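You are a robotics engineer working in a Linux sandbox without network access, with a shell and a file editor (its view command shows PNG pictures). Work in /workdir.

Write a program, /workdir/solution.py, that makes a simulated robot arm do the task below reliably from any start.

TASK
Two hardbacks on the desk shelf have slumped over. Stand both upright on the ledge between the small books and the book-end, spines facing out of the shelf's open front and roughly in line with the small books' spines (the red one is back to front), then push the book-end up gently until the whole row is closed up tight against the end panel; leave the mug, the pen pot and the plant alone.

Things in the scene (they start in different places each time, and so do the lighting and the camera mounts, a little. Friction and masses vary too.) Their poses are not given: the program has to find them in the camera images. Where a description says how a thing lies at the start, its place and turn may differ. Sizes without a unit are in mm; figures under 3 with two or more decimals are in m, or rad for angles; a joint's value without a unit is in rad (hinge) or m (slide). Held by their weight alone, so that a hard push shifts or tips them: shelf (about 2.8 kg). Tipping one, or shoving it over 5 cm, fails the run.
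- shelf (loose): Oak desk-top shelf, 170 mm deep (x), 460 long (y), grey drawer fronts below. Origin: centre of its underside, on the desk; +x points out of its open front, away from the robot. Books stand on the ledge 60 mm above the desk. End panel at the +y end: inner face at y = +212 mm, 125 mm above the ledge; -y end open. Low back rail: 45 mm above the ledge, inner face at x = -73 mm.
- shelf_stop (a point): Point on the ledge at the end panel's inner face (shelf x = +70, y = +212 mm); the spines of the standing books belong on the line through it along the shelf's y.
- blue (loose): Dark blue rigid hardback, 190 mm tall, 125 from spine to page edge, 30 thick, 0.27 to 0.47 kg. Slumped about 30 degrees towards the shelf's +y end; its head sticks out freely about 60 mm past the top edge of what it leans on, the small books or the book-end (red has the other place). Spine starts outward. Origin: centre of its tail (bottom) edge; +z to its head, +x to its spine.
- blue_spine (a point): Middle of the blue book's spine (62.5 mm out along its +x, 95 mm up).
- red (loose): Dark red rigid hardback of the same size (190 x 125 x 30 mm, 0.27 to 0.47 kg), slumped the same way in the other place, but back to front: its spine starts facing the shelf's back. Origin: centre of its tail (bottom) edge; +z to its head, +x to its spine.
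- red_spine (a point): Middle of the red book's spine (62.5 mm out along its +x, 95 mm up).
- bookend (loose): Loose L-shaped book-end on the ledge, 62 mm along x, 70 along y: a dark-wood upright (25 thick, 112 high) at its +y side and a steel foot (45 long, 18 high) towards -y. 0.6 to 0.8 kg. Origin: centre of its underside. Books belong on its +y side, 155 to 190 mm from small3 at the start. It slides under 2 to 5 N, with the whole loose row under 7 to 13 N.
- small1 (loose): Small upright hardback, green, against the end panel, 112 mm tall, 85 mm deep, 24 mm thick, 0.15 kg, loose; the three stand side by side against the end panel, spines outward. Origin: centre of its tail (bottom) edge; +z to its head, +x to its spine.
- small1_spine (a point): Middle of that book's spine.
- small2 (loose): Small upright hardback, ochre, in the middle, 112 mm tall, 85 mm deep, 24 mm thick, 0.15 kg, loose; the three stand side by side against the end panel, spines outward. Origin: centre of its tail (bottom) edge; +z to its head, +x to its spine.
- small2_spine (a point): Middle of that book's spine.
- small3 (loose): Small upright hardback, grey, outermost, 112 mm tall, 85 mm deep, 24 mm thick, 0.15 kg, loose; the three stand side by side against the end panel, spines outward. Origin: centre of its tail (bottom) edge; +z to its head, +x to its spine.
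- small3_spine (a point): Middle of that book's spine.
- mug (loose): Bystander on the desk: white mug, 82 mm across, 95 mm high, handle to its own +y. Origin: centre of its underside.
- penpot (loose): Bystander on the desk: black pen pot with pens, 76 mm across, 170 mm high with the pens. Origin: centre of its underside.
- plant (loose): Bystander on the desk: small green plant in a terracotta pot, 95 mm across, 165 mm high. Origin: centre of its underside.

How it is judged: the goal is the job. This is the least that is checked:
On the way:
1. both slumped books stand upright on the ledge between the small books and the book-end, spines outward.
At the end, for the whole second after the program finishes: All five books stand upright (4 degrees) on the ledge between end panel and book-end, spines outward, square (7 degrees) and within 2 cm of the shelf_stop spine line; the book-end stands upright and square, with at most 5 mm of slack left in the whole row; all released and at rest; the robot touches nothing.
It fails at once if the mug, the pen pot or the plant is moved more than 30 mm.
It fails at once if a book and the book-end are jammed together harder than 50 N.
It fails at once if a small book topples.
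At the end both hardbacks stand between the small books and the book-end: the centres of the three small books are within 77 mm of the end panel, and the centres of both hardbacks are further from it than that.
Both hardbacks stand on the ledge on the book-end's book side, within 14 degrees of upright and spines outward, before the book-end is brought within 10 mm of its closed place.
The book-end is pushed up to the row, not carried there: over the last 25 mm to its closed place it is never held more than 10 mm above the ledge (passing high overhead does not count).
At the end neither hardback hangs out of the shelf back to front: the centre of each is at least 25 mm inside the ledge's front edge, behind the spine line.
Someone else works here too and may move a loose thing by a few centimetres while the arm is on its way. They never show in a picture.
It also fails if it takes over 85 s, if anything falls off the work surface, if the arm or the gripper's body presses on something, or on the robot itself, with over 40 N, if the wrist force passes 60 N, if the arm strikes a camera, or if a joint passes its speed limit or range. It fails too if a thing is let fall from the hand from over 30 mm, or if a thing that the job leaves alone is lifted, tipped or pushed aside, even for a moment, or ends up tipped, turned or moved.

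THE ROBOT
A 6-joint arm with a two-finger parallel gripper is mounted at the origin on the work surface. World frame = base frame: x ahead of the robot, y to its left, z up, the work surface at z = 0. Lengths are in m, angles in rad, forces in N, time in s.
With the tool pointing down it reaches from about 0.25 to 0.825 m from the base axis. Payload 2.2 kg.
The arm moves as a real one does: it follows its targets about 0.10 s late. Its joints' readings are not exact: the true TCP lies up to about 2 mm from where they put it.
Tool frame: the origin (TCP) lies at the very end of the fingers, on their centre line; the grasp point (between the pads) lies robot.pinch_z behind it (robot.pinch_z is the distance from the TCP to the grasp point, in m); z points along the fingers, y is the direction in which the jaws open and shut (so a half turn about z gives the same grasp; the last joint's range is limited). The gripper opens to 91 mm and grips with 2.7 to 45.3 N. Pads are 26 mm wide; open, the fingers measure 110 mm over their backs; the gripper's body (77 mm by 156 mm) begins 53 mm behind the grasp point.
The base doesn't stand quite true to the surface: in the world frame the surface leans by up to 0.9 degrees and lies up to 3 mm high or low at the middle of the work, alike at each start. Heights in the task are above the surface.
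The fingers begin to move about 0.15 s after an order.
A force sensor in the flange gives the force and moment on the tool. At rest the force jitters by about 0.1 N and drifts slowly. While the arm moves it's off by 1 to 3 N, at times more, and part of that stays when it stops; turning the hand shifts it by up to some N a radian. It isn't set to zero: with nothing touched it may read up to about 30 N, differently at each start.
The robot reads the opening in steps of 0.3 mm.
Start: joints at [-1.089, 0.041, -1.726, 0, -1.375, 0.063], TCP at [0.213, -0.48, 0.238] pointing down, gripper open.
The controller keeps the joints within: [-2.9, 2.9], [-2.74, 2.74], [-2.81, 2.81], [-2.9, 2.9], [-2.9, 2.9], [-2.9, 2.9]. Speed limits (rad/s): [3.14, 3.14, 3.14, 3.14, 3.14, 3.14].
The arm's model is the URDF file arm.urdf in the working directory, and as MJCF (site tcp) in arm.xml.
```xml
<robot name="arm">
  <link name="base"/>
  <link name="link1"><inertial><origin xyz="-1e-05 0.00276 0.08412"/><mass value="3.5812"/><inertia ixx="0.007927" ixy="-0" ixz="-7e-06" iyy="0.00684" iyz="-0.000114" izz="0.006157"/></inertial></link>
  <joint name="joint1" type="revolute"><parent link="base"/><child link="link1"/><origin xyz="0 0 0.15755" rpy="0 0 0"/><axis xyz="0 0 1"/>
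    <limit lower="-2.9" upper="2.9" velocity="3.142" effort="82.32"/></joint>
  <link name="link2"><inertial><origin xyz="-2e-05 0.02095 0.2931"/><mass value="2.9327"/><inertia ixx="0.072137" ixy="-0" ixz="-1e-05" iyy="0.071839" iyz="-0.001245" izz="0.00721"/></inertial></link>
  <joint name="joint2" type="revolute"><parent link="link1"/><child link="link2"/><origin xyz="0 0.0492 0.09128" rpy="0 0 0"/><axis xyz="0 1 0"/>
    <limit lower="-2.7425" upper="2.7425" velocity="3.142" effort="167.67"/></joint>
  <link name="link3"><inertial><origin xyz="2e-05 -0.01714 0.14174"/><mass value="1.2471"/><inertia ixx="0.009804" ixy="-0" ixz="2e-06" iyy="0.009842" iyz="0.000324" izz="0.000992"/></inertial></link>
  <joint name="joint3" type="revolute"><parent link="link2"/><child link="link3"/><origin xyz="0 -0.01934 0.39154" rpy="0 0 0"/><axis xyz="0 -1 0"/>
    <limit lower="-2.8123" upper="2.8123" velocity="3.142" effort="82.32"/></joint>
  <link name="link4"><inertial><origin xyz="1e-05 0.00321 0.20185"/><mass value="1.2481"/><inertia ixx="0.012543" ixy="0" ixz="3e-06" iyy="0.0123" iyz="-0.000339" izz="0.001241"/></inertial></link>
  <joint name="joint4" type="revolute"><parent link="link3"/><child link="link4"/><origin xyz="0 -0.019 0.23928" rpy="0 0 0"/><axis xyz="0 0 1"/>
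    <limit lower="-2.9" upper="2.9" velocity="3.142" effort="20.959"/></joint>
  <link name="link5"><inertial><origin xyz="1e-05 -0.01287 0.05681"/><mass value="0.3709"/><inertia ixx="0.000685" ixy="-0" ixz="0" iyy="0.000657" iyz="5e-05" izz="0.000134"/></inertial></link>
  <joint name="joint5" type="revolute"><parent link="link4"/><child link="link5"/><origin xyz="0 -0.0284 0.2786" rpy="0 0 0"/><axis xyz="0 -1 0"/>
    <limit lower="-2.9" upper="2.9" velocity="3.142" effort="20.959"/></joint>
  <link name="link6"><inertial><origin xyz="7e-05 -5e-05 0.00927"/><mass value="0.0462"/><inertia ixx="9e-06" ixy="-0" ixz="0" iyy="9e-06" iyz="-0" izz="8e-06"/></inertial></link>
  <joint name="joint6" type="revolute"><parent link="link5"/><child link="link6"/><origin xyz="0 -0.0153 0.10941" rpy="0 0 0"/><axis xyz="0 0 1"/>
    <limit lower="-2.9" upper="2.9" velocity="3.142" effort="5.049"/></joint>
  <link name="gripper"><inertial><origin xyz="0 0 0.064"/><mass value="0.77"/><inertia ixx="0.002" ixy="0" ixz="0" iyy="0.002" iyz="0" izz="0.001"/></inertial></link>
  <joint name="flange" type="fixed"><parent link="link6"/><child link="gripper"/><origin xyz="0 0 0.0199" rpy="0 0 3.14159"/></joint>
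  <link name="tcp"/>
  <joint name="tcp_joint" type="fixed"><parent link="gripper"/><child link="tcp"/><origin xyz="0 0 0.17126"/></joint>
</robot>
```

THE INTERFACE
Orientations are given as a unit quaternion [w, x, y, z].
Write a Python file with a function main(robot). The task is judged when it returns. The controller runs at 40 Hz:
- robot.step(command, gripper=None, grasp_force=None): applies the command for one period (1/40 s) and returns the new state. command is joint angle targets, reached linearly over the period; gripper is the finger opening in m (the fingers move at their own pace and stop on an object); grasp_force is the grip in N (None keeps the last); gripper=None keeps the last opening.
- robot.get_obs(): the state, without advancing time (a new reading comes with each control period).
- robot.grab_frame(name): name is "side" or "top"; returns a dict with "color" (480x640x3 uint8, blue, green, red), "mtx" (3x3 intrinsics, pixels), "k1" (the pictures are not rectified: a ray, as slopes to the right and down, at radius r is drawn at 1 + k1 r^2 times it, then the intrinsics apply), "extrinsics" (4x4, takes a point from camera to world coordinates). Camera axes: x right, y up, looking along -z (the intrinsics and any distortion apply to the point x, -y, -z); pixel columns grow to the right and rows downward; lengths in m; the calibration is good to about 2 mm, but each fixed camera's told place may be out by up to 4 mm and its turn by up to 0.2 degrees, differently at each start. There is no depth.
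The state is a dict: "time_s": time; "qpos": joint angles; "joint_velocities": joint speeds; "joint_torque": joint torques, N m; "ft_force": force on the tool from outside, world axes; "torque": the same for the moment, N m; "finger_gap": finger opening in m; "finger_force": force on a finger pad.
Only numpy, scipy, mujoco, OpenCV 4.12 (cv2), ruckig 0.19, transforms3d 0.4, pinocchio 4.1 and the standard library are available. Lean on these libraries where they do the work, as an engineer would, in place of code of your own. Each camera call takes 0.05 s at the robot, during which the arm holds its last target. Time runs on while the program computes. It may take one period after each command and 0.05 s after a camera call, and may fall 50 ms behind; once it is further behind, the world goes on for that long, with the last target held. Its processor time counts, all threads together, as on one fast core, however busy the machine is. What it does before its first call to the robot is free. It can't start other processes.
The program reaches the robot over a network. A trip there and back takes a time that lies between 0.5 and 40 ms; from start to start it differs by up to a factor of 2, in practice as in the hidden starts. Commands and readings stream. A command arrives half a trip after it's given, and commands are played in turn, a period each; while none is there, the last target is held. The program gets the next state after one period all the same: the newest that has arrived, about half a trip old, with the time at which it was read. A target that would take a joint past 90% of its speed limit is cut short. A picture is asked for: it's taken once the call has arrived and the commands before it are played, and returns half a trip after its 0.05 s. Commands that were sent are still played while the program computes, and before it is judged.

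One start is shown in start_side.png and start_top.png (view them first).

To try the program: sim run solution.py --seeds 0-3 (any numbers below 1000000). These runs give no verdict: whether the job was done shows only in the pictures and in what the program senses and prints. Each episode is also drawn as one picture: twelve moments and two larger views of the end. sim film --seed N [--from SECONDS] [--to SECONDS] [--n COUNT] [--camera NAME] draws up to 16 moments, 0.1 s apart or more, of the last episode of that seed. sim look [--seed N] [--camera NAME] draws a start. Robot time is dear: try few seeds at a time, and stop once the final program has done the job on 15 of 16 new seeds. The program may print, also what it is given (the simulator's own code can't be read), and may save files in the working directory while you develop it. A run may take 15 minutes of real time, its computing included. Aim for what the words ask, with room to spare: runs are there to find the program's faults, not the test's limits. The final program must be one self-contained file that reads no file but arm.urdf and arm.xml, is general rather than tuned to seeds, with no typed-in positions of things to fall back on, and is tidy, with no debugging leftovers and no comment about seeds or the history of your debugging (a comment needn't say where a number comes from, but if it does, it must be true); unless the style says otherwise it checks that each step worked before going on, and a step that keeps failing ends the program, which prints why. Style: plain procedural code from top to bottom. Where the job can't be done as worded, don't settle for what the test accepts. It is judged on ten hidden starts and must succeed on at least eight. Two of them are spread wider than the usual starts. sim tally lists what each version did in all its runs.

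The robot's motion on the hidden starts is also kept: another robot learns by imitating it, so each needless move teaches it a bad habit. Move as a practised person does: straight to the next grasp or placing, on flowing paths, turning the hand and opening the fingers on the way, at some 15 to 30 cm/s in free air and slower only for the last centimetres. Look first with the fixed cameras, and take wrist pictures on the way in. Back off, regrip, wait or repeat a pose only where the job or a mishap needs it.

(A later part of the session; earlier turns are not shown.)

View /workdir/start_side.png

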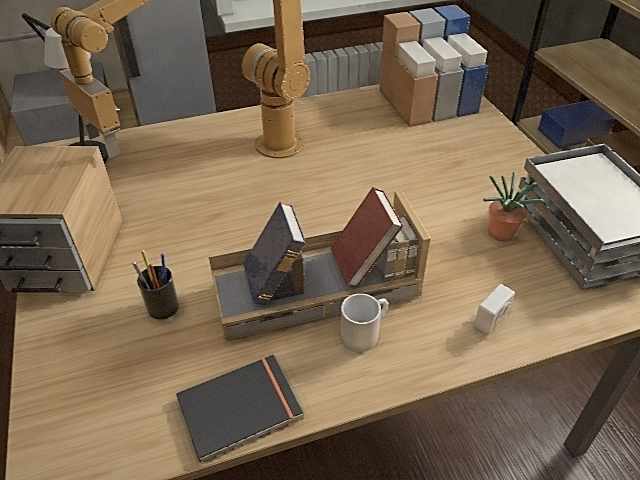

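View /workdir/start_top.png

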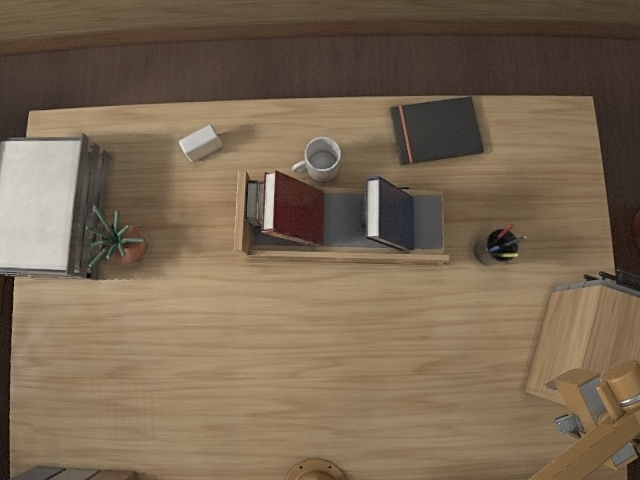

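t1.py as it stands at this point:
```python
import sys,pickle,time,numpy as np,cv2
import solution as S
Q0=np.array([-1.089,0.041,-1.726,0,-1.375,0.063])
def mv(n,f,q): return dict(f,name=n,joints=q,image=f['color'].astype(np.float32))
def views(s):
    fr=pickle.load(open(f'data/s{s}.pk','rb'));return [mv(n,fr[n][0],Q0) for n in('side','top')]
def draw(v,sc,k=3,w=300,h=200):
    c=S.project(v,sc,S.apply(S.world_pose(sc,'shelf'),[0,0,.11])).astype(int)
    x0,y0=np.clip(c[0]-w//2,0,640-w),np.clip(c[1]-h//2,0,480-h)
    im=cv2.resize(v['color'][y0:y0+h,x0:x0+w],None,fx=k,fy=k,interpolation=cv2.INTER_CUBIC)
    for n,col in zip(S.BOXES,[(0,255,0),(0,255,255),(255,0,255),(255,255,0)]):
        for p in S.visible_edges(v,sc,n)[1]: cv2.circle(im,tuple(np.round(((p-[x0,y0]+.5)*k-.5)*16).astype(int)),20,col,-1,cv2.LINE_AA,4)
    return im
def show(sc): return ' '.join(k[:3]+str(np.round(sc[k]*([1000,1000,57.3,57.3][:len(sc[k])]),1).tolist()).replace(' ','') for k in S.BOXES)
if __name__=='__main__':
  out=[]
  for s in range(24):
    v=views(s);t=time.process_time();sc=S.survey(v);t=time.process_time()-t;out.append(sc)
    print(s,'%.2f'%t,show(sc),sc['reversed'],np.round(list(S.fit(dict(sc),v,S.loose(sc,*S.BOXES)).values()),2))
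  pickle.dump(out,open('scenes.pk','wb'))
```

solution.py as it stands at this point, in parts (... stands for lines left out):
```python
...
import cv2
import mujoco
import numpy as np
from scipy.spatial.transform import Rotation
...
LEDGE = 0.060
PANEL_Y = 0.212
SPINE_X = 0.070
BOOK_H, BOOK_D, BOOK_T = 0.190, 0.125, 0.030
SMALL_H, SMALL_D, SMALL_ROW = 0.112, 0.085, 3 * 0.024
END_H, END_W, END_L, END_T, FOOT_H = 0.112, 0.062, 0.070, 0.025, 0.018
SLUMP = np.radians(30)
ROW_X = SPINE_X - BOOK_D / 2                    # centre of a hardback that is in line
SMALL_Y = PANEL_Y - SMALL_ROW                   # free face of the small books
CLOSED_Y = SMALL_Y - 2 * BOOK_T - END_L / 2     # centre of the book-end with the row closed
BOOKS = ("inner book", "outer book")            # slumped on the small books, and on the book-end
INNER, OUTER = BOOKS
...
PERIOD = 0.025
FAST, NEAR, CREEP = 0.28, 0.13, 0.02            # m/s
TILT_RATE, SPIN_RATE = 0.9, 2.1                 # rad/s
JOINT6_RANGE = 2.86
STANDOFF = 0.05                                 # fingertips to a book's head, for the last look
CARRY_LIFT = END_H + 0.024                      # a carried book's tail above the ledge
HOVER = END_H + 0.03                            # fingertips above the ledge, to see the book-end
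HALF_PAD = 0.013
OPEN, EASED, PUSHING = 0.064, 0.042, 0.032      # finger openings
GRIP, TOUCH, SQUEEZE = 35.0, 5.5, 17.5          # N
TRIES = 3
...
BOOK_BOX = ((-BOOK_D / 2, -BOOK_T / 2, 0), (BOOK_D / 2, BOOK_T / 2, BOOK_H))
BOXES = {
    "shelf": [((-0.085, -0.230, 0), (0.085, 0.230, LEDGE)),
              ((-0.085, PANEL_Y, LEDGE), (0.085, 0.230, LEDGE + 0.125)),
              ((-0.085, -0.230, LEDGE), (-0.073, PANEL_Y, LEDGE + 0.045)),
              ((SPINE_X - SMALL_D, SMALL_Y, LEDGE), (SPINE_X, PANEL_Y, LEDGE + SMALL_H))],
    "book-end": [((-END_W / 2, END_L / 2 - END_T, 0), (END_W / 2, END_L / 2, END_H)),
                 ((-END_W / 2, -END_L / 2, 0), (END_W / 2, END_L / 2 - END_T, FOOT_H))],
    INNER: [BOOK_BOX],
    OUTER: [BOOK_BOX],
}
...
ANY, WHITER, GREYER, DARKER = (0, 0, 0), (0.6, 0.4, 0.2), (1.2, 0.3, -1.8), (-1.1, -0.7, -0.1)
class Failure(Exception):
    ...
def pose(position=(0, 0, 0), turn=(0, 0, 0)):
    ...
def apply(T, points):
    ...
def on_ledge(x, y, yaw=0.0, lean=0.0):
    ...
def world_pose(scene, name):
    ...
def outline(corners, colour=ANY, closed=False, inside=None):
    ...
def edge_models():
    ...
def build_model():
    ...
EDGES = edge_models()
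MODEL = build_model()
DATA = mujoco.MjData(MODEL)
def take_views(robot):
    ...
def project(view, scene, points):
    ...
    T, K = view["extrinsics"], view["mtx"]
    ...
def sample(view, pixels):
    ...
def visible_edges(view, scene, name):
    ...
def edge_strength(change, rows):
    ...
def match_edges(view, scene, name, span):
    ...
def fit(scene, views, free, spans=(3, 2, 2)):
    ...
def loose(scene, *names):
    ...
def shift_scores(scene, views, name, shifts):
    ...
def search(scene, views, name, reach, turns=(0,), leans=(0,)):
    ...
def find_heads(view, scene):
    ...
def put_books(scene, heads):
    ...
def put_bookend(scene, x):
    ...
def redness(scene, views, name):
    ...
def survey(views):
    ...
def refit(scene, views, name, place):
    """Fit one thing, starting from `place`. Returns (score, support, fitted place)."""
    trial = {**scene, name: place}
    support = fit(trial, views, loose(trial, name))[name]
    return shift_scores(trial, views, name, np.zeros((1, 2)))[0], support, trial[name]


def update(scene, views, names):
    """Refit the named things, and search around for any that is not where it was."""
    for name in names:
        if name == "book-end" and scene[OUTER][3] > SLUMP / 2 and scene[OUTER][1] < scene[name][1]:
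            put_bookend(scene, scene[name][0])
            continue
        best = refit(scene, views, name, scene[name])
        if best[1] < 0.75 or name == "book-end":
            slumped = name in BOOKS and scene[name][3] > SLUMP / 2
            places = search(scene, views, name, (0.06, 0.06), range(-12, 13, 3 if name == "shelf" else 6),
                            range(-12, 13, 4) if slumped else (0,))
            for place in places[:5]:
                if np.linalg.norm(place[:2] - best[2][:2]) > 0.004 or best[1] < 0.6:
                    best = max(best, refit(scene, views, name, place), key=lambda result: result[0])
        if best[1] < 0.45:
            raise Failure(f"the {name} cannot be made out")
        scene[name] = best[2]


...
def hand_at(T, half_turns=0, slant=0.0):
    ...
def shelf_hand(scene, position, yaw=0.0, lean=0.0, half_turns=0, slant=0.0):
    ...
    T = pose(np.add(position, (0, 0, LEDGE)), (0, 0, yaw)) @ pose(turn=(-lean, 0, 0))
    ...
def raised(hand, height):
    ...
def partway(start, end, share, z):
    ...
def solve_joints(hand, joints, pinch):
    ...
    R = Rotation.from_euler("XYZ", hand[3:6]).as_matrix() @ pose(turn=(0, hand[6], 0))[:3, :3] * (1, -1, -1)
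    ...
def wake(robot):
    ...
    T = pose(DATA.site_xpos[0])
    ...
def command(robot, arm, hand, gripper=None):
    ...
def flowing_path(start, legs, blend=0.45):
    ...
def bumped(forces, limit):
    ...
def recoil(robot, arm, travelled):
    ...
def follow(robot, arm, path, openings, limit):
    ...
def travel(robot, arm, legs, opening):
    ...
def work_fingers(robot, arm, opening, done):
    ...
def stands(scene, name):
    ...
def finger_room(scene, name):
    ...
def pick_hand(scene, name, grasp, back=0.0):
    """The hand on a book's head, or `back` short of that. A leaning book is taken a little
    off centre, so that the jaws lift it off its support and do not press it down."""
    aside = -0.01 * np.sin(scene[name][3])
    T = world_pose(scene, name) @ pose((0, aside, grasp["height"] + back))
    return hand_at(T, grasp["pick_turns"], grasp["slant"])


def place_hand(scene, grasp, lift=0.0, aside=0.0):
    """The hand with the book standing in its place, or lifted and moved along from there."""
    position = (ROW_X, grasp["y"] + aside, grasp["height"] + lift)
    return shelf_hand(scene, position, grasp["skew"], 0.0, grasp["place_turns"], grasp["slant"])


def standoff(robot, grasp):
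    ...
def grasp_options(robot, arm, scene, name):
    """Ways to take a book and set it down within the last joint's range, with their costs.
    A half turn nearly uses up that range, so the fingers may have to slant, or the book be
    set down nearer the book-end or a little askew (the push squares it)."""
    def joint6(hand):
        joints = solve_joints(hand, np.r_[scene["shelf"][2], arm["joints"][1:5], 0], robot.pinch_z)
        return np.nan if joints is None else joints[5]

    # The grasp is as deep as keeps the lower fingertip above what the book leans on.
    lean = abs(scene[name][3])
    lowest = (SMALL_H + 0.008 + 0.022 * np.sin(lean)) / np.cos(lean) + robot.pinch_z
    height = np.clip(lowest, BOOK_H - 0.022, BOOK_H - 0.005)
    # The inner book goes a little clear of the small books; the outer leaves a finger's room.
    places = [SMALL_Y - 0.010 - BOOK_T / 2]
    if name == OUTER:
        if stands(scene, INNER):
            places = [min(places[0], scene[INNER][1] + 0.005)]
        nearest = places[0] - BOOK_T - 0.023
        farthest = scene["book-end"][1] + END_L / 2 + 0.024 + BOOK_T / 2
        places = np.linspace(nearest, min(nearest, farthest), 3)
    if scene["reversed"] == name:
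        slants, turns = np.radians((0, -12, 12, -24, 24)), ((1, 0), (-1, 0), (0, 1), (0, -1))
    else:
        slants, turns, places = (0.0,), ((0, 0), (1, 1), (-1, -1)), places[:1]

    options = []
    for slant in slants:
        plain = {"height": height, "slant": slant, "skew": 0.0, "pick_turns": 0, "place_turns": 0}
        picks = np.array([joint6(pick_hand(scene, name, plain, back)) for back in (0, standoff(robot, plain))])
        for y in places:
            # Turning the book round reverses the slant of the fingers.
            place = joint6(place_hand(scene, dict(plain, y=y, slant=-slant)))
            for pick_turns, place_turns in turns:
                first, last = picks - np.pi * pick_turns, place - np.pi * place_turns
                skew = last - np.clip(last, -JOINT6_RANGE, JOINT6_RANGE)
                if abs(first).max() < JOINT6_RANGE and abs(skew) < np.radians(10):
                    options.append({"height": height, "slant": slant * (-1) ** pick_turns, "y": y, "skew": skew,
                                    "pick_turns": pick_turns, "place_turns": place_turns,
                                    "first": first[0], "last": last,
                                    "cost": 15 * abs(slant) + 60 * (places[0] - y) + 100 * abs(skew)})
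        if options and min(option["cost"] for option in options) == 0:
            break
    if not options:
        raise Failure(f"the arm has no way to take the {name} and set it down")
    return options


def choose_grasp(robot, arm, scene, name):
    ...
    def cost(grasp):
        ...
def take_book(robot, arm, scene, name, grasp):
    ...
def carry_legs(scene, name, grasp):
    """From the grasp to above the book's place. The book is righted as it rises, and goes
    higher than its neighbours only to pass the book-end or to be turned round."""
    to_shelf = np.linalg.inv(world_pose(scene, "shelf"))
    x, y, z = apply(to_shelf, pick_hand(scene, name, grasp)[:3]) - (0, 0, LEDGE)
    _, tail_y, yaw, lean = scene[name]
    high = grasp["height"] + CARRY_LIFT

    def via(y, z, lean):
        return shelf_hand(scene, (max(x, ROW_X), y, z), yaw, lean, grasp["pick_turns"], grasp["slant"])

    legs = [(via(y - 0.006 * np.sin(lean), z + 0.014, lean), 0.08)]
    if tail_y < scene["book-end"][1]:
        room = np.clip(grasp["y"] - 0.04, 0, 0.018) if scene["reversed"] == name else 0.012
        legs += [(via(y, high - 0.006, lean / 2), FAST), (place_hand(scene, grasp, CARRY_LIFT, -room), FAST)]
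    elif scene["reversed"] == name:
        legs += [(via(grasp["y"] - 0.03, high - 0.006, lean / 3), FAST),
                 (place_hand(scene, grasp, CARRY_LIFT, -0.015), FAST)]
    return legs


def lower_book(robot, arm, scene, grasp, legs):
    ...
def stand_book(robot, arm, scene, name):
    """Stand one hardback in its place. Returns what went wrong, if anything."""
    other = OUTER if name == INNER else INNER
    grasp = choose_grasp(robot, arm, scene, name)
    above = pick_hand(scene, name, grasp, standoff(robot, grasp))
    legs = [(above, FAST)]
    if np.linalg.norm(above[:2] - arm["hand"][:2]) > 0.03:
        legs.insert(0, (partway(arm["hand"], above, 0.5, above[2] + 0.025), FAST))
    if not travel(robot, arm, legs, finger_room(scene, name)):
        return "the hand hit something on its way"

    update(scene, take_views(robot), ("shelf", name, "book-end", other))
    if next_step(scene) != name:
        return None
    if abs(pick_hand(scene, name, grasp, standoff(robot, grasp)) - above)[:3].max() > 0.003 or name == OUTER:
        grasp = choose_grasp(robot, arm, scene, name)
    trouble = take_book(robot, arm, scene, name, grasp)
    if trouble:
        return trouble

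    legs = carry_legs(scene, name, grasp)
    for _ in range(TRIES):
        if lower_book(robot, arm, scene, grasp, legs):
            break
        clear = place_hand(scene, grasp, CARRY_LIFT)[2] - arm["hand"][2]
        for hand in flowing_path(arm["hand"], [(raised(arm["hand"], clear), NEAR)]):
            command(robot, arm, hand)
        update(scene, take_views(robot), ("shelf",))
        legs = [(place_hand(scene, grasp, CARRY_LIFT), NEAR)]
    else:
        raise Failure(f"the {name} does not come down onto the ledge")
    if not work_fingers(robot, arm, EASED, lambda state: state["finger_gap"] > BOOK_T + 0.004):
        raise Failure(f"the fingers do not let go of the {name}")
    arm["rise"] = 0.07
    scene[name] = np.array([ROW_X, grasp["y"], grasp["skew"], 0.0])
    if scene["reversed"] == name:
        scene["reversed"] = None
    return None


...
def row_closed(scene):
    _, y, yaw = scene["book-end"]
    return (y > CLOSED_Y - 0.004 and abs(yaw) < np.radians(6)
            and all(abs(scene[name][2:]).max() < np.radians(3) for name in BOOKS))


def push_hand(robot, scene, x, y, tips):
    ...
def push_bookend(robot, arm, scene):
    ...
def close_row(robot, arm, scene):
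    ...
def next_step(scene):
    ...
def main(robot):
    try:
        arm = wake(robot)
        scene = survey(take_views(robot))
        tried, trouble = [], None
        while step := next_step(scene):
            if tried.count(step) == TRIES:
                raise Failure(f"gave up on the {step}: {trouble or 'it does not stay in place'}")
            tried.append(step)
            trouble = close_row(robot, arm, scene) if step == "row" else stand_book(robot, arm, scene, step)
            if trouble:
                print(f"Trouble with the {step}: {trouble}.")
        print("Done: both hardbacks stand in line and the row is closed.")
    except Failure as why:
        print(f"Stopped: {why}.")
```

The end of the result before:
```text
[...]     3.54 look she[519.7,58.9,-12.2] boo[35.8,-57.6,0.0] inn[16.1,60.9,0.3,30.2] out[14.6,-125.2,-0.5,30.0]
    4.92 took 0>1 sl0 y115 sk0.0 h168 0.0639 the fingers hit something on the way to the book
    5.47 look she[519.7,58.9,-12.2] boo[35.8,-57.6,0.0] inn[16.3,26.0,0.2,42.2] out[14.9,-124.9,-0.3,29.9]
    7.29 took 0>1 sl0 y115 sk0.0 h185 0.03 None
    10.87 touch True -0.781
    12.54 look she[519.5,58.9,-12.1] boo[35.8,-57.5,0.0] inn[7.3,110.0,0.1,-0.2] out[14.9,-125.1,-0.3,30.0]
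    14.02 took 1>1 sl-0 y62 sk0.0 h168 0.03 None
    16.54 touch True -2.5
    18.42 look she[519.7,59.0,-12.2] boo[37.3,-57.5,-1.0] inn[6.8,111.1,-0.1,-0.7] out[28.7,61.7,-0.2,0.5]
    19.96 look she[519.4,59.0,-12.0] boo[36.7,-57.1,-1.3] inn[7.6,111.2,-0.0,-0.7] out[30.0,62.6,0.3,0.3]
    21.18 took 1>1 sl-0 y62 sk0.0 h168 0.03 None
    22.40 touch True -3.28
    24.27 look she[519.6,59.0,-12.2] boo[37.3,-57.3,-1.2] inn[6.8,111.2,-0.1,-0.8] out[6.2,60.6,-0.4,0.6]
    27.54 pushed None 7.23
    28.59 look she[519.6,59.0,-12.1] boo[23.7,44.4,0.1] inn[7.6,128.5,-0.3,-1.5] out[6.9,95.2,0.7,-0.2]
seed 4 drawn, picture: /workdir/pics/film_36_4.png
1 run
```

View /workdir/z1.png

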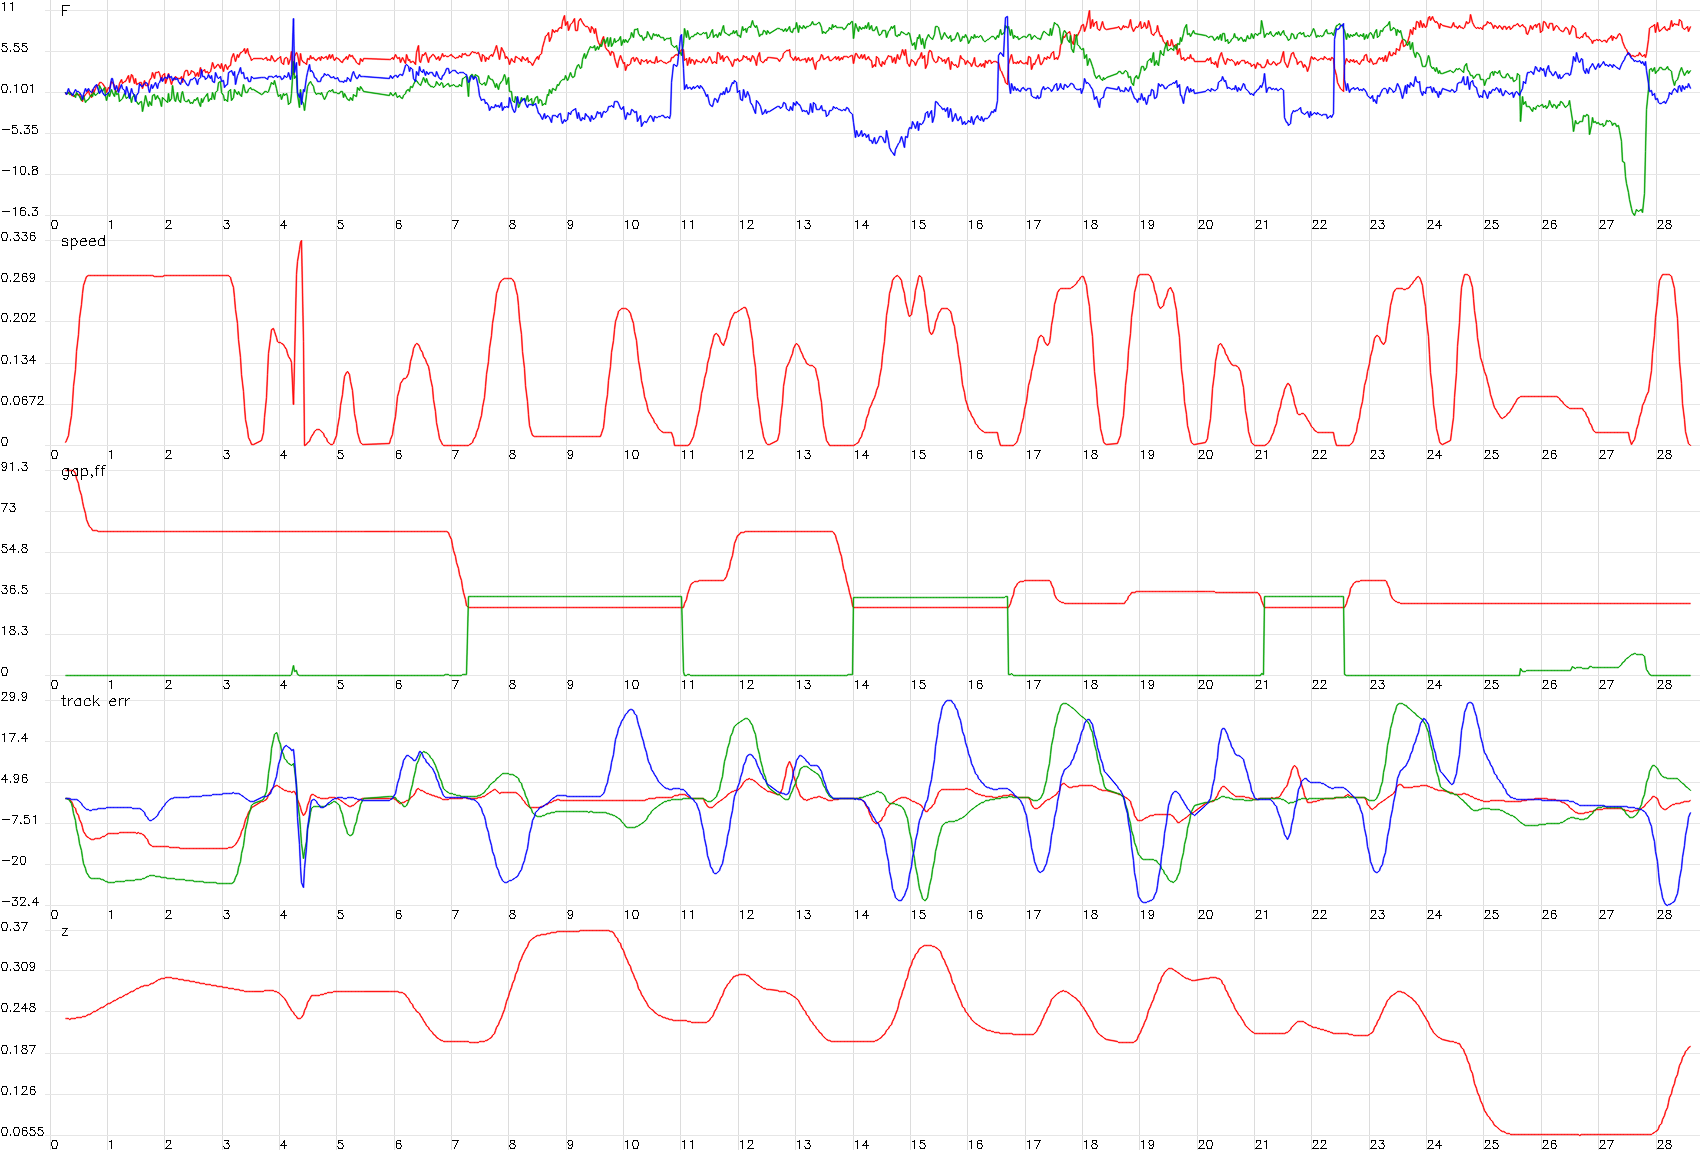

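```bash
cd /workdir; python3 - <<'E'
s=open('solution.py').read()
def rep(a,b):
    global s
    assert s.count(a)==1,(a,s.count(a)); s=s.replace(a,b)
rep('''    if abs(pick_hand(scene, name, grasp, standoff(robot, grasp)) - above)[:3].max() > 0.003 or name == OUTER:
        grasp = choose_grasp(robot, arm, scene, name)
''','''    grasp = choose_grasp(robot, arm, scene, name)
''')
rep('''        room = np.clip(grasp["y"] - 0.04, 0, 0.018) if scene["reversed"] == name else 0.012
        legs += [(via(y, high - 0.006, lean / 2), FAST), (place_hand(scene, grasp, CARRY_LIFT, -room), FAST)]
''','''        aside = min(0, scene[INNER][1] - 0.07 - grasp["y"])     # room to turn beside the inner book
        legs += [(via(y, high - 0.006, lean / 2), FAST), (place_hand(scene, grasp, CARRY_LIFT, aside), FAST)]
''')
rep('''            and all(abs(scene[name][2:]).max() < np.radians(3) for name in BOOKS))''','''            and all((abs(scene[name][2:]) < np.radians((4, 3.5))).all() for name in BOOKS))''')
rep('''        print("Done: both hardbacks stand in line and the row is closed.")
''','''        slack = max(CLOSED_Y - scene["book-end"][1], 0)
        off_line = max(abs(scene[name][0] - ROW_X) for name in BOOKS)
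        askew = max(abs(scene[name][2]) for name in BOOKS)
        print(f"Done. As the cameras see it: {1000 * slack:.1f} mm of slack, spines within "
              f"{1000 * off_line:.0f} mm of the line and {np.degrees(askew):.1f} degrees of square.")
''')
rep('''        if name == "book-end" and scene[OUTER][3] > SLUMP / 2 and scene[OUTER][1] < scene[name][1]:
            put_bookend(scene, scene[name][0])
            continue
        best = refit(scene, views, name, scene[name])
        if best[1] < 0.75 or name == "book-end":
            slumped = name in BOOKS and scene[name][3] > SLUMP / 2
            places = search(scene, views, name, (0.06, 0.06), range(-12, 13, 3 if name == "shelf" else 6),
                            range(-12, 13, 4) if slumped else (0,))
            for place in places[:5]:
                if np.linalg.norm(place[:2] - best[2][:2]) > 0.004 or best[1] < 0.6:
                    best = max(best, refit(scene, views, name, place), key=lambda result: result[0])
        if best[1] < 0.45:
            raise Failure(f"the {name} cannot be made out")
        scene[name] = best[2]
''','''        if name == "book-end" and slumped(scene, OUTER) and scene[OUTER][1] < scene[name][1]:
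            put_bookend(scene, scene[name][0])
            continue
        score, support, place = refit(scene, views, name, scene[name])
        # The book-end is small and dark, so a wrong place can look fair: always search for it.
        if support < 0.75 or name == "book-end":
            turns = range(-12, 13, 3 if name == "shelf" else 6)
            leans = range(-12, 13, 4) if slumped(scene, name) else (0,)
            for rival in search(scene, views, name, (0.06, 0.06), turns, leans)[:5]:
                if support < 0.6 or np.linalg.norm(rival[:2] - place[:2]) > 0.004:
                    result = refit(scene, views, name, rival)
                    if result[0] > score:
                        score, support, place = result
        if support < 0.45:
            raise Failure(f"the {name} cannot be made out")
        scene[name] = place
''')
rep('''def update(scene, views, names):''','''def slumped(scene, name):
    return name in BOOKS and scene[name][3] > SLUMP / 2


def update(scene, views, names):''')
open('solution.py','w').write(s)
E
cat > dry.py <<'E'
import numpy as np,itertools,io,contextlib,collections,solution as S,kin
S.take_views=lambda r:None;S.update=lambda *a:None
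class R:
    pinch_z=.0115
    def __init__(s): s.q=np.array([-1.089,0.041,-1.726,0,-1.375,0.063]);s.g=.09;s.Q=[];s.z=1;s.f=0
    def get_obs(s): return dict(qpos=s.q,finger_gap=max(s.g,.03),finger_force=35*(s.g==0),ft_force=np.array([0,0,s.f]))
    def step(s,q,g=None,f=None):
        s.q=q;s.Q.append(q);s.g=s.g if g is None else g
        p,M=kin.fk(q);z=p[2]-.0115*M[2,2];s.f=10.*(s.g==0 and abs(M[2,1])<.02 and z<.2275);return s.get_obs()
took=[];tb=S.take_book
def take(ro,arm,sc,n,g): took.append(g);return tb(ro,arm,sc,n,g)
S.take_book=take
worst=np.zeros(6);wv=np.zeros(6);sk=[];n=0
for x,y,yaw,red,oy in itertools.product((.42,.52,.64),(-.18,-.06,.06,.18),range(-22,23,4),S.BOOKS,(-.125,)):
    sc={'desk':np.zeros(3),'shelf':np.array([x,y,np.radians(yaw)]),S.INNER:np.array([.01,.061,0,S.SLUMP]),S.OUTER:np.array([.01,oy,0,S.SLUMP]),'reversed':red};S.put_bookend(sc,.03)
    S.survey=lambda v:sc;r=R();took.clear();o=io.StringIO()
    with contextlib.redirect_stdout(o): S.main(r)
    Q=np.array(r.Q);n+=1
    if len(Q)>1: v=abs(np.diff(Q,axis=0)).max(0)*40;worst=np.maximum(worst,abs(Q).max(0));wv=np.maximum(wv,v)
    if took: sk.append(max(abs(np.degrees(g['skew'])) for g in took))
    if not o.getvalue().startswith('Done') or v.max()>2.8 or abs(Q[:,5]).max()>2.879: print(x,y,yaw,red,o.getvalue().strip()[:70],v.round(2),abs(Q[:,5]).max().round(3),[(g['pick_turns'],g['place_turns']) for g in took])
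print(n,worst.round(3),wv.round(2),np.sort(sk)[-12:].round(1))
E
cat > light.py <<'E'
import t1,numpy as np,pickle
S=t1.S;ref=pickle.load(open('scenes.pk','rb'));rng=np.random.default_rng(1)
for nm,g in(('dim',[.55,.55,.55]),('bright',[1.35]*3),('warm',[.75,.92,1.1]),('cold',[1.2,1.03,.88])):
    bad=[]
    for s in range(24):
        v=t1.views(s)
        for w in v: w['image']=np.clip(w['image']*g+rng.normal(0,2,w['image'].shape),0,255).astype(np.float32)
        try:
            sc=S.survey(v);S.update(sc,v,['shelf',S.INNER,S.OUTER,'book-end'])
            e=max(abs(S.world_pose(sc,n)-S.world_pose(ref[s],n))[:3,3].max() for n in S.BOXES)
            if e>.005 or sc['reversed']!=ref[s]['reversed']: bad.append((s,round(e*1e3)))
        except S.Failure as w: bad.append((s,str(w)))
    print(nm,bad)
E
export OMP_NUM_THREADS=1 OPENBLAS_NUM_THREADS=1; python3 light.py & python3 dry.py; wait
```

```text
dim []
bright []
warm [(13, 8)]
cold [(5, 'the shelf cannot be made out'), (22, 'the inner book cannot be made out')]
0.42 -0.18 -22 outer book Done. As the cameras see it: 0.0 mm of slack, spines within 0 mm of th [0.82 0.55 0.57 0.85 0.58 2.64] 2.88 [(1, 1), (1, 0)]
0.42 -0.18 -18 outer book Done. As the cameras see it: 0.0 mm of slack, spines within 0 mm of th [0.84 0.55 0.6  0.82 0.58 2.63] 2.88 [(0, 0), (1, 0)]
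0.42 -0.18 -14 outer book Done. As the cameras see it: 0.0 mm of slack, spines within 0 mm of th [0.86 0.54 0.62 0.84 0.58 2.63] 2.88 [(0, 0), (1, 0)]
0.42 -0.18 -10 inner book Done. As the cameras see it: 0.0 mm of slack, spines within 0 mm of th [0.88 0.56 0.65 0.9  0.58 2.62] 2.88 [(1, 0), (0, 0)]
0.42 -0.18 -6 inner book Done. As the cameras see it: 0.0 mm of slack, spines within 0 mm of th [0.89 0.58 0.67 0.91 0.59 2.61] 2.88 [(1, 0), (0, 0)]
0.42 -0.18 -2 inner book Done. As the cameras see it: 0.0 mm of slack, spines within 0 mm of th [0.89 0.59 0.7  0.92 0.62 2.6 ] 2.88 [(1, 0), (0, 0)]
0.42 -0.18 2 inner book Done. As the cameras see it: 0.0 mm of slack, spines within 0 mm of th [0.9  0.6  0.72 0.93 0.66 2.58] 2.88 [(1, 0), (0, 0)]
0.42 -0.18 6 inner book Done. As the cameras see it: 0.0 mm of slack, spines within 0 mm of th [0.91 0.61 0.74 0.93 0.7  2.57] 2.88 [(1, 0), (0, 0)]
0.42 -0.18 10 inner book Done. As the cameras see it: 0.0 mm of slack, spines within 0 mm of th [0.92 0.61 0.77 0.93 0.74 2.55] 2.88 [(1, 0), (0, 0)]
0.42 -0.06 -14 inner book Done. As the cameras see it: 0.0 mm of slack, spines within 0 mm of th [0.89 0.62 0.54 0.8  0.61 2.14] 2.88 [(0, 1), (1, 1)]
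0.42 -0.06 -10 outer book Done. As the cameras see it: 0.0 mm of slack, spines within 0 mm of th [0.92 0.62 0.56 0.82 0.61 2.68] 2.88 [(1, 1), (1, 0)]
0.42 -0.06 -6 outer book Done. As the cameras see it: 0.0 mm of slack, spines within 0 mm of th [0.94 0.62 0.58 0.85 0.6  2.68] 2.88 [(1, 1), (1, 0)]
0.42 -0.06 -2 outer book Done. As the cameras see it: 0.0 mm of slack, spines within 0 mm of th [0.97 0.63 0.61 0.81 0.6  2.67] 2.88 [(0, 0), (1, 0)]
0.42 -0.06 2 outer book Done. As the cameras see it: 0.0 mm of slack, spines within 0 mm of th [1.01 0.65 0.63 0.83 0.6  2.67] 2.88 [(0, 0), (1, 0)]
0.42 -0.06 6 inner book Done. As the cameras see it: 0.0 mm of slack, spines within 0 mm of th [1.04 0.67 0.66 0.89 0.6  2.66] 2.88 [(1, 0), (0, 0)]
0.42 -0.06 10 inner book Done. As the cameras see it: 0.0 mm of slack, spines within 0 mm of th [1.08 0.69 0.68 0.9  0.6  2.65] 2.88 [(1, 0), (0, 0)]
0.42 -0.06 14 inner book Done. As the cameras see it: 0.0 mm of slack, spines within 0 mm of th [1.12 0.7  0.71 0.91 0.61 2.63] 2.88 [(1, 0), (0, 0)]
0.42 -0.06 18 inner book Done. As the cameras see it: 0.0 mm of slack, spines within 0 mm of th [1.17 0.72 0.73 0.92 0.65 2.62] 2.88 [(1, 0), (0, 0)]
0.42 -0.06 22 inner book Done. As the cameras see it: 0.0 mm of slack, spines within 0 mm of th [1.21 0.73 0.75 0.92 0.69 2.6 ] 2.88 [(1, 0), (0, 0)]
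0.42 0.06 2 inner book Done. As the cameras see it: 0.0 mm of slack, spines within 0 mm of th [1.03 0.68 0.6  0.8  0.61 2.14] 2.88 [(0, 1), (1, 1)]
0.42 0.06 6 outer book Done. As the cameras see it: 0.0 mm of slack, spines within 0 mm of th [1.06 0.68 0.58 0.82 0.61 2.68] 2.88 [(1, 1), (1, 0)]
0.42 0.06 10 outer book Done. As the cameras see it: 0.0 mm of slack, spines within 0 mm of th [1.1  0.69 0.58 0.84 0.61 2.68] 2.88 [(1, 1), (1, 0)]
0.42 0.06 14 outer book Done. As the cameras see it: 0.0 mm of slack, spines within 0 mm of th [1.14 0.7  0.61 0.8  0.6  2.67] 2.88 [(0, 0), (1, 0)]
0.42 0.06 18 outer book Done. As the cameras see it: 0.0 mm of slack, spines within 0 mm of th [1.18 0.71 0.63 0.82 0.6  2.67] 2.88 [(0, 0), (1, 0)]
0.42 0.06 22 inner book Done. As the cameras see it: 0.0 mm of slack, spines within 0 mm of th [1.23 0.73 0.66 0.89 0.6  2.66] 2.88 [(1, 0), (0, 0)]
0.42 0.18 18 inner book Done. As the cameras see it: 0.0 mm of slack, spines within 0 mm of th [1.19 0.71 0.67 0.81 0.58 2.14] 2.88 [(0, 1), (1, 1)]
0.42 0.18 22 outer book Done. As the cameras see it: 0.0 mm of slack, spines within 0 mm of th [1.23 0.72 0.65 0.83 0.58 2.64] 2.88 [(1, 1), (1, 0)]
0.52 -0.18 -22 outer book Done. As the cameras see it: 0.0 mm of slack, spines within 0 mm of th [0.74 0.61 0.62 0.85 0.53 2.55] 2.88 [(1, 1), (1, 0)]
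0.52 -0.18 -18 outer book Done. As the cameras see it: 0.0 mm of slack, spines within 0 mm of th [0.76 0.59 0.58 0.82 0.53 2.55] 2.88 [(0, 0), (1, 0)]
0.52 -0.18 -14 outer book Done. As the cameras see it: 0.0 mm of slack, spines within 0 mm of th [0.77 0.58 0.59 0.85 0.53 2.54] 2.88 [(0, 0), (1, 0)]
0.52 -0.18 -10 inner book Done. As the cameras see it: 0.0 mm of slack, spines within 0 mm of th [0.78 0.57 0.62 0.89 0.54 2.54] 2.88 [(1, 0), (0, 0)]
0.52 -0.18 -10 outer book Done. As the cameras see it: 0.0 mm of slack, spines within 0 mm of th [0.78 0.63 0.77 1.02 0.95 2.81] 2.88 [(0, 0), (1, 0)]
0.52 -0.18 -6 inner book Done. As the cameras see it: 0.0 mm of slack, spines within 0 mm of th [0.79 0.56 0.65 0.91 0.58 2.53] 2.88 [(1, 0), (0, 0)]
0.52 -0.18 -2 inner book Done. As the cameras see it: 0.0 mm of slack, spines within 0 mm of th [0.81 0.55 0.67 0.92 0.62 2.52] 2.88 [(1, 0), (0, 0)]
0.52 -0.18 2 inner book Done. As the cameras see it: 0.0 mm of slack, spines within 0 mm of th [0.83 0.54 0.7  0.93 0.66 2.51] 2.88 [(1, 0), (0, 0)]
0.52 -0.18 6 inner book Done. As the cameras see it: 0.0 mm of slack, spines within 0 mm of th [0.84 0.53 0.72 0.94 0.7  2.5 ] 2.88 [(1, 0), (0, 0)]
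0.52 -0.18 10 inner book Done. As the cameras see it: 0.0 mm of slack, spines within 0 mm of th [0.92 0.48 0.75 0.99 0.76 2.48] 2.88 [(1, 0), (0, 0)]
0.52 -0.06 -14 inner book Done. As the cameras see it: 0.0 mm of slack, spines within 0 mm of th [0.8  0.64 0.66 0.82 0.54 2.14] 2.88 [(0, 1), (1, 1)]
0.52 -0.06 -10 outer book Done. As the cameras see it: 0.0 mm of slack, spines within 0 mm of th [0.81 0.63 0.63 0.84 0.54 2.57] 2.88 [(1, 1), (1, 0)]
0.52 -0.06 -6 outer book Done. As the cameras see it: 0.0 mm of slack, spines within 0 mm of th [0.83 0.62 0.6  0.86 0.54 2.57] 2.88 [(1, 1), (1, 0)]
0.52 -0.06 -2 outer book Done. As the cameras see it: 0.0 mm of slack, spines within 0 mm of th [0.85 0.62 0.58 0.84 0.54 2.57] 2.88 [(0, 0), (1, 0)]
0.52 -0.06 2 inner book Done. As the cameras see it: 0.0 mm of slack, spines within 0 mm of th [0.87 0.61 0.61 0.89 0.54 2.56] 2.88 [(1, 0), (0, 0)]
0.52 -0.06 2 outer book Done. As the cameras see it: 0.0 mm of slack, spines within 0 mm of th [0.87 0.61 0.62 0.86 0.54 2.49] 2.88 [(0, 0), (1, 0)]
0.52 -0.06 6 inner book Done. As the cameras see it: 0.0 mm of slack, spines within 0 mm of th [0.88 0.61 0.64 0.9  0.56 2.55] 2.88 [(1, 0), (0, 0)]
0.52 -0.06 10 inner book Done. As the cameras see it: 0.0 mm of slack, spines within 0 mm of th [0.91 0.6  0.66 0.92 0.6  2.55] 2.88 [(1, 0), (0, 0)]
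0.52 -0.06 14 inner book Done. As the cameras see it: 0.0 mm of slack, spines within 0 mm of th [0.93 0.61 0.69 0.92 0.64 2.53] 2.88 [(1, 0), (0, 0)]
0.52 -0.06 18 inner book Done. As the cameras see it: 0.0 mm of slack, spines within 0 mm of th [0.96 0.62 0.72 0.93 0.68 2.52] 2.88 [(1, 0), (0, 0)]
0.52 -0.06 22 inner book Done. As the cameras see it: 0.0 mm of slack, spines within 0 mm of th [0.98 0.64 0.74 0.93 0.72 2.51] 2.88 [(1, 0), (0, 0)]
0.52 0.06 2 outer book Done. As the cameras see it: 0.0 mm of slack, spines within 0 mm of th [0.9  0.67 0.69 0.83 0.54 2.57] 2.88 [(1, 1), (1, 0)]
0.52 0.06 6 outer book Done. As the cameras see it: 0.0 mm of slack, spines within 0 mm of th [0.92 0.66 0.66 0.85 0.54 2.57] 2.88 [(1, 1), (1, 0)]
0.52 0.06 10 outer book Done. As the cameras see it: 0.0 mm of slack, spines within 0 mm of th [0.94 0.66 0.63 0.83 0.54 2.57] 2.88 [(0, 0), (1, 0)]
0.52 0.06 14 inner book Done. As the cameras see it: 0.0 mm of slack, spines within 0 mm of th [0.96 0.65 0.6  0.88 0.54 2.56] 2.88 [(1, 0), (0, 0)]
0.52 0.06 14 outer book Done. As the cameras see it: 0.0 mm of slack, spines within 0 mm of th [0.96 0.65 0.61 0.85 0.54 2.48] 2.88 [(0, 0), (1, 0)]
0.52 0.06 18 inner book Done. As the cameras see it: 0.0 mm of slack, spines within 0 mm of th [0.99 0.65 0.63 0.9  0.55 2.56] 2.88 [(1, 0), (0, 0)]
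0.52 0.06 22 inner book Done. As the cameras see it: 0.0 mm of slack, spines within 0 mm of th [1.01 0.65 0.66 0.91 0.59 2.55] 2.88 [(1, 0), (0, 0)]
0.52 0.06 22 outer book Done. As the cameras see it: 0.0 mm of slack, spines within 0 mm of th [1.01 0.65 0.65 0.92 0.82 2.58] 2.88 [(0, 0), (0, -1)]
0.52 0.18 14 outer book Done. As the cameras see it: 0.0 mm of slack, spines within 0 mm of th [0.99 0.7  0.77 0.83 0.53 2.55] 2.88 [(1, 1), (1, 0)]
0.52 0.18 18 outer book Done. As the cameras see it: 0.0 mm of slack, spines within 0 mm of th [1.01 0.69 0.73 0.85 0.53 2.55] 2.88 [(1, 1), (1, 0)]
0.52 0.18 22 outer book Done. As the cameras see it: 0.0 mm of slack, spines within 0 mm of th [1.04 0.69 0.7  0.83 0.53 2.54] 2.88 [(0, 0), (1, 0)]
0.64 -0.18 -22 outer book Done. As the cameras see it: 0.0 mm of slack, spines within 0 mm of th [0.68 0.74 0.96 0.85 0.49 2.47] 2.88 [(1, 1), (1, 0)]
0.64 -0.18 -18 outer book Done. As the cameras see it: 0.0 mm of slack, spines within 0 mm of th [0.69 0.7  0.87 0.82 0.49 2.47] 2.88 [(0, 0), (1, 0)]
0.64 -0.18 -14 inner book Done. As the cameras see it: 0.0 mm of slack, spines within 0 mm of th [0.7  0.67 0.8  0.88 0.49 2.47] 2.88 [(1, 0), (0, 0)]
0.64 -0.18 -14 outer book Done. As the cameras see it: 0.0 mm of slack, spines within 0 mm of th [0.7  0.67 0.8  0.85 0.57 2.39] 2.88 [(0, 0), (1, 0)]
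0.64 -0.18 -10 inner book Done. As the cameras see it: 0.0 mm of slack, spines within 0 mm of th [0.7  0.65 0.74 0.89 0.54 2.47] 2.88 [(1, 0), (0, 0)]
0.64 -0.18 -10 outer book Done. As the cameras see it: 0.0 mm of slack, spines within 0 mm of th [0.7  0.69 1.05 0.97 1.09 2.66] 2.88 [(0, 0), (1, 0)]
0.64 -0.18 -6 inner book Done. As the cameras see it: 0.0 mm of slack, spines within 0 mm of th [0.71 0.62 0.69 0.9  0.58 2.46] 2.88 [(1, 0), (0, 0)]
0.64 -0.18 -2 inner book Done. As the cameras see it: 0.0 mm of slack, spines within 0 mm of th [0.72 0.6  0.7  0.91 0.63 2.46] 2.88 [(1, 0), (0, 0)]
0.64 -0.18 2 inner book Done. As the cameras see it: 0.0 mm of slack, spines within 0 mm of th [0.72 0.58 0.73 0.92 0.67 2.45] 2.88 [(1, 0), (0, 0)]
0.64 -0.18 6 inner book Done. As the cameras see it: 0.0 mm of slack, spines within 0 mm of th [0.81 0.4  0.76 0.94 0.77 2.44] 2.88 [(1, 0), (0, 0)]
0.64 -0.06 -14 inner book Done. As the cameras see it: 0.0 mm of slack, spines within 0 mm of th [0.72 0.74 0.95 0.83 0.49 2.12] 2.88 [(0, 1), (1, 1)]
0.64 -0.06 -10 outer book Done. As the cameras see it: 0.0 mm of slack, spines within 0 mm of th [0.73 0.71 0.88 0.85 0.49 2.48] 2.88 [(1, 1), (1, 0)]
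0.64 -0.06 -6 outer book Done. As the cameras see it: 0.0 mm of slack, spines within 0 mm of th [0.74 0.68 0.82 0.83 0.49 2.48] 2.88 [(0, 0), (1, 0)]
0.64 -0.06 -2 inner book Done. As the cameras see it: 0.0 mm of slack, spines within 0 mm of th [0.75 0.66 0.76 0.88 0.5  2.48] 2.88 [(1, 0), (0, 0)]
0.64 -0.06 -2 outer book Done. As the cameras see it: 0.0 mm of slack, spines within 0 mm of th [0.75 0.66 0.76 0.85 0.56 2.4 ] 2.88 [(0, 0), (1, 0)]
0.64 -0.06 2 inner book Done. As the cameras see it: 0.0 mm of slack, spines within 0 mm of th [0.76 0.64 0.71 0.89 0.54 2.48] 2.88 [(1, 0), (0, 0)]
0.64 -0.06 2 outer book Done. As the cameras see it: 0.0 mm of slack, spines within 0 mm of th [0.76 0.66 0.96 0.99 1.05 2.72] 2.88 [(0, 0), (1, 0)]
0.64 -0.06 6 inner book Done. As the cameras see it: 0.0 mm of slack, spines within 0 mm of th [0.77 0.62 0.67 0.91 0.59 2.47] 2.88 [(1, 0), (0, 0)]
0.64 -0.06 10 inner book Done. As the cameras see it: 0.0 mm of slack, spines within 0 mm of th [0.78 0.61 0.7  0.91 0.63 2.46] 2.88 [(1, 0), (0, 0)]
0.64 -0.06 14 inner book Done. As the cameras see it: 0.0 mm of slack, spines within 0 mm of th [0.79 0.6  0.72 0.92 0.67 2.46] 2.88 [(1, 0), (0, 0)]
0.64 -0.06 18 inner book Done. As the cameras see it: 0.0 mm of slack, spines within 0 mm of th [0.88 0.45 0.75 0.96 0.77 2.45] 2.88 [(1, 0), (0, 0)]
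0.64 0.06 -2 outer book Done. As the cameras see it: 0.0 mm of slack, spines within 0 mm of th [0.78 0.75 0.96 0.84 0.49 2.48] 2.88 [(1, 1), (1, 0)]
0.64 0.06 2 outer book Done. As the cameras see it: 0.0 mm of slack, spines within 0 mm of th [0.79 0.72 0.89 0.86 0.49 2.48] 2.88 [(1, 1), (1, 0)]
0.64 0.06 6 outer book Done. As the cameras see it: 0.0 mm of slack, spines within 0 mm of th [0.8  0.7  0.83 0.83 0.49 2.48] 2.88 [(0, 0), (1, 0)]
0.64 0.06 10 inner book Done. As the cameras see it: 0.0 mm of slack, spines within 0 mm of th [0.82 0.68 0.78 0.88 0.51 2.48] 2.88 [(1, 0), (0, 0)]
0.64 0.06 10 outer book Done. As the cameras see it: 0.0 mm of slack, spines within 0 mm of th [0.82 0.68 0.78 0.85 0.56 2.4 ] 2.88 [(0, 0), (1, 0)]
0.64 0.06 14 inner book Done. As the cameras see it: 0.0 mm of slack, spines within 0 mm of th [0.83 0.66 0.73 0.9  0.55 2.48] 2.88 [(1, 0), (0, 0)]
0.64 0.06 14 outer book Done. As the cameras see it: 0.0 mm of slack, spines within 0 mm of th [0.83 0.66 0.96 1.01 1.05 2.75] 2.88 [(0, 0), (1, 0)]
0.64 0.06 18 inner book Done. As the cameras see it: 0.0 mm of slack, spines within 0 mm of th [0.84 0.64 0.69 0.91 0.6  2.47] 2.88 [(1, 0), (0, 0)]
0.64 0.06 22 inner book Done. As the cameras see it: 0.0 mm of slack, spines within 0 mm of th [0.85 0.63 0.7  0.91 0.64 2.46] 2.88 [(1, 0), (0, 0)]
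0.64 0.06 22 outer book Done. As the cameras see it: 0.0 mm of slack, spines within 0 mm of th [0.85 0.69 0.88 1.01 0.97 2.49] 2.879 [(0, 0), (0, -1)]
Traceback (most recent call last):
  File "/workdir/dry.py", line 21, in <module>
    if not o.getvalue().startswith('Done') or v.max()>2.8 or abs(Q[:,5]).max()>2.879: print(x,y,yaw,red,o.getvalue().strip()[:70],v.round(2),abs(Q[:,5]).max().round(3),[(g['pick_turns'],g['place_turns']) for g in took])
                                                                                                                                                 ~^^^^^
IndexError: too many indices for array: array is 1-dimensional, but 2 were indexed
```

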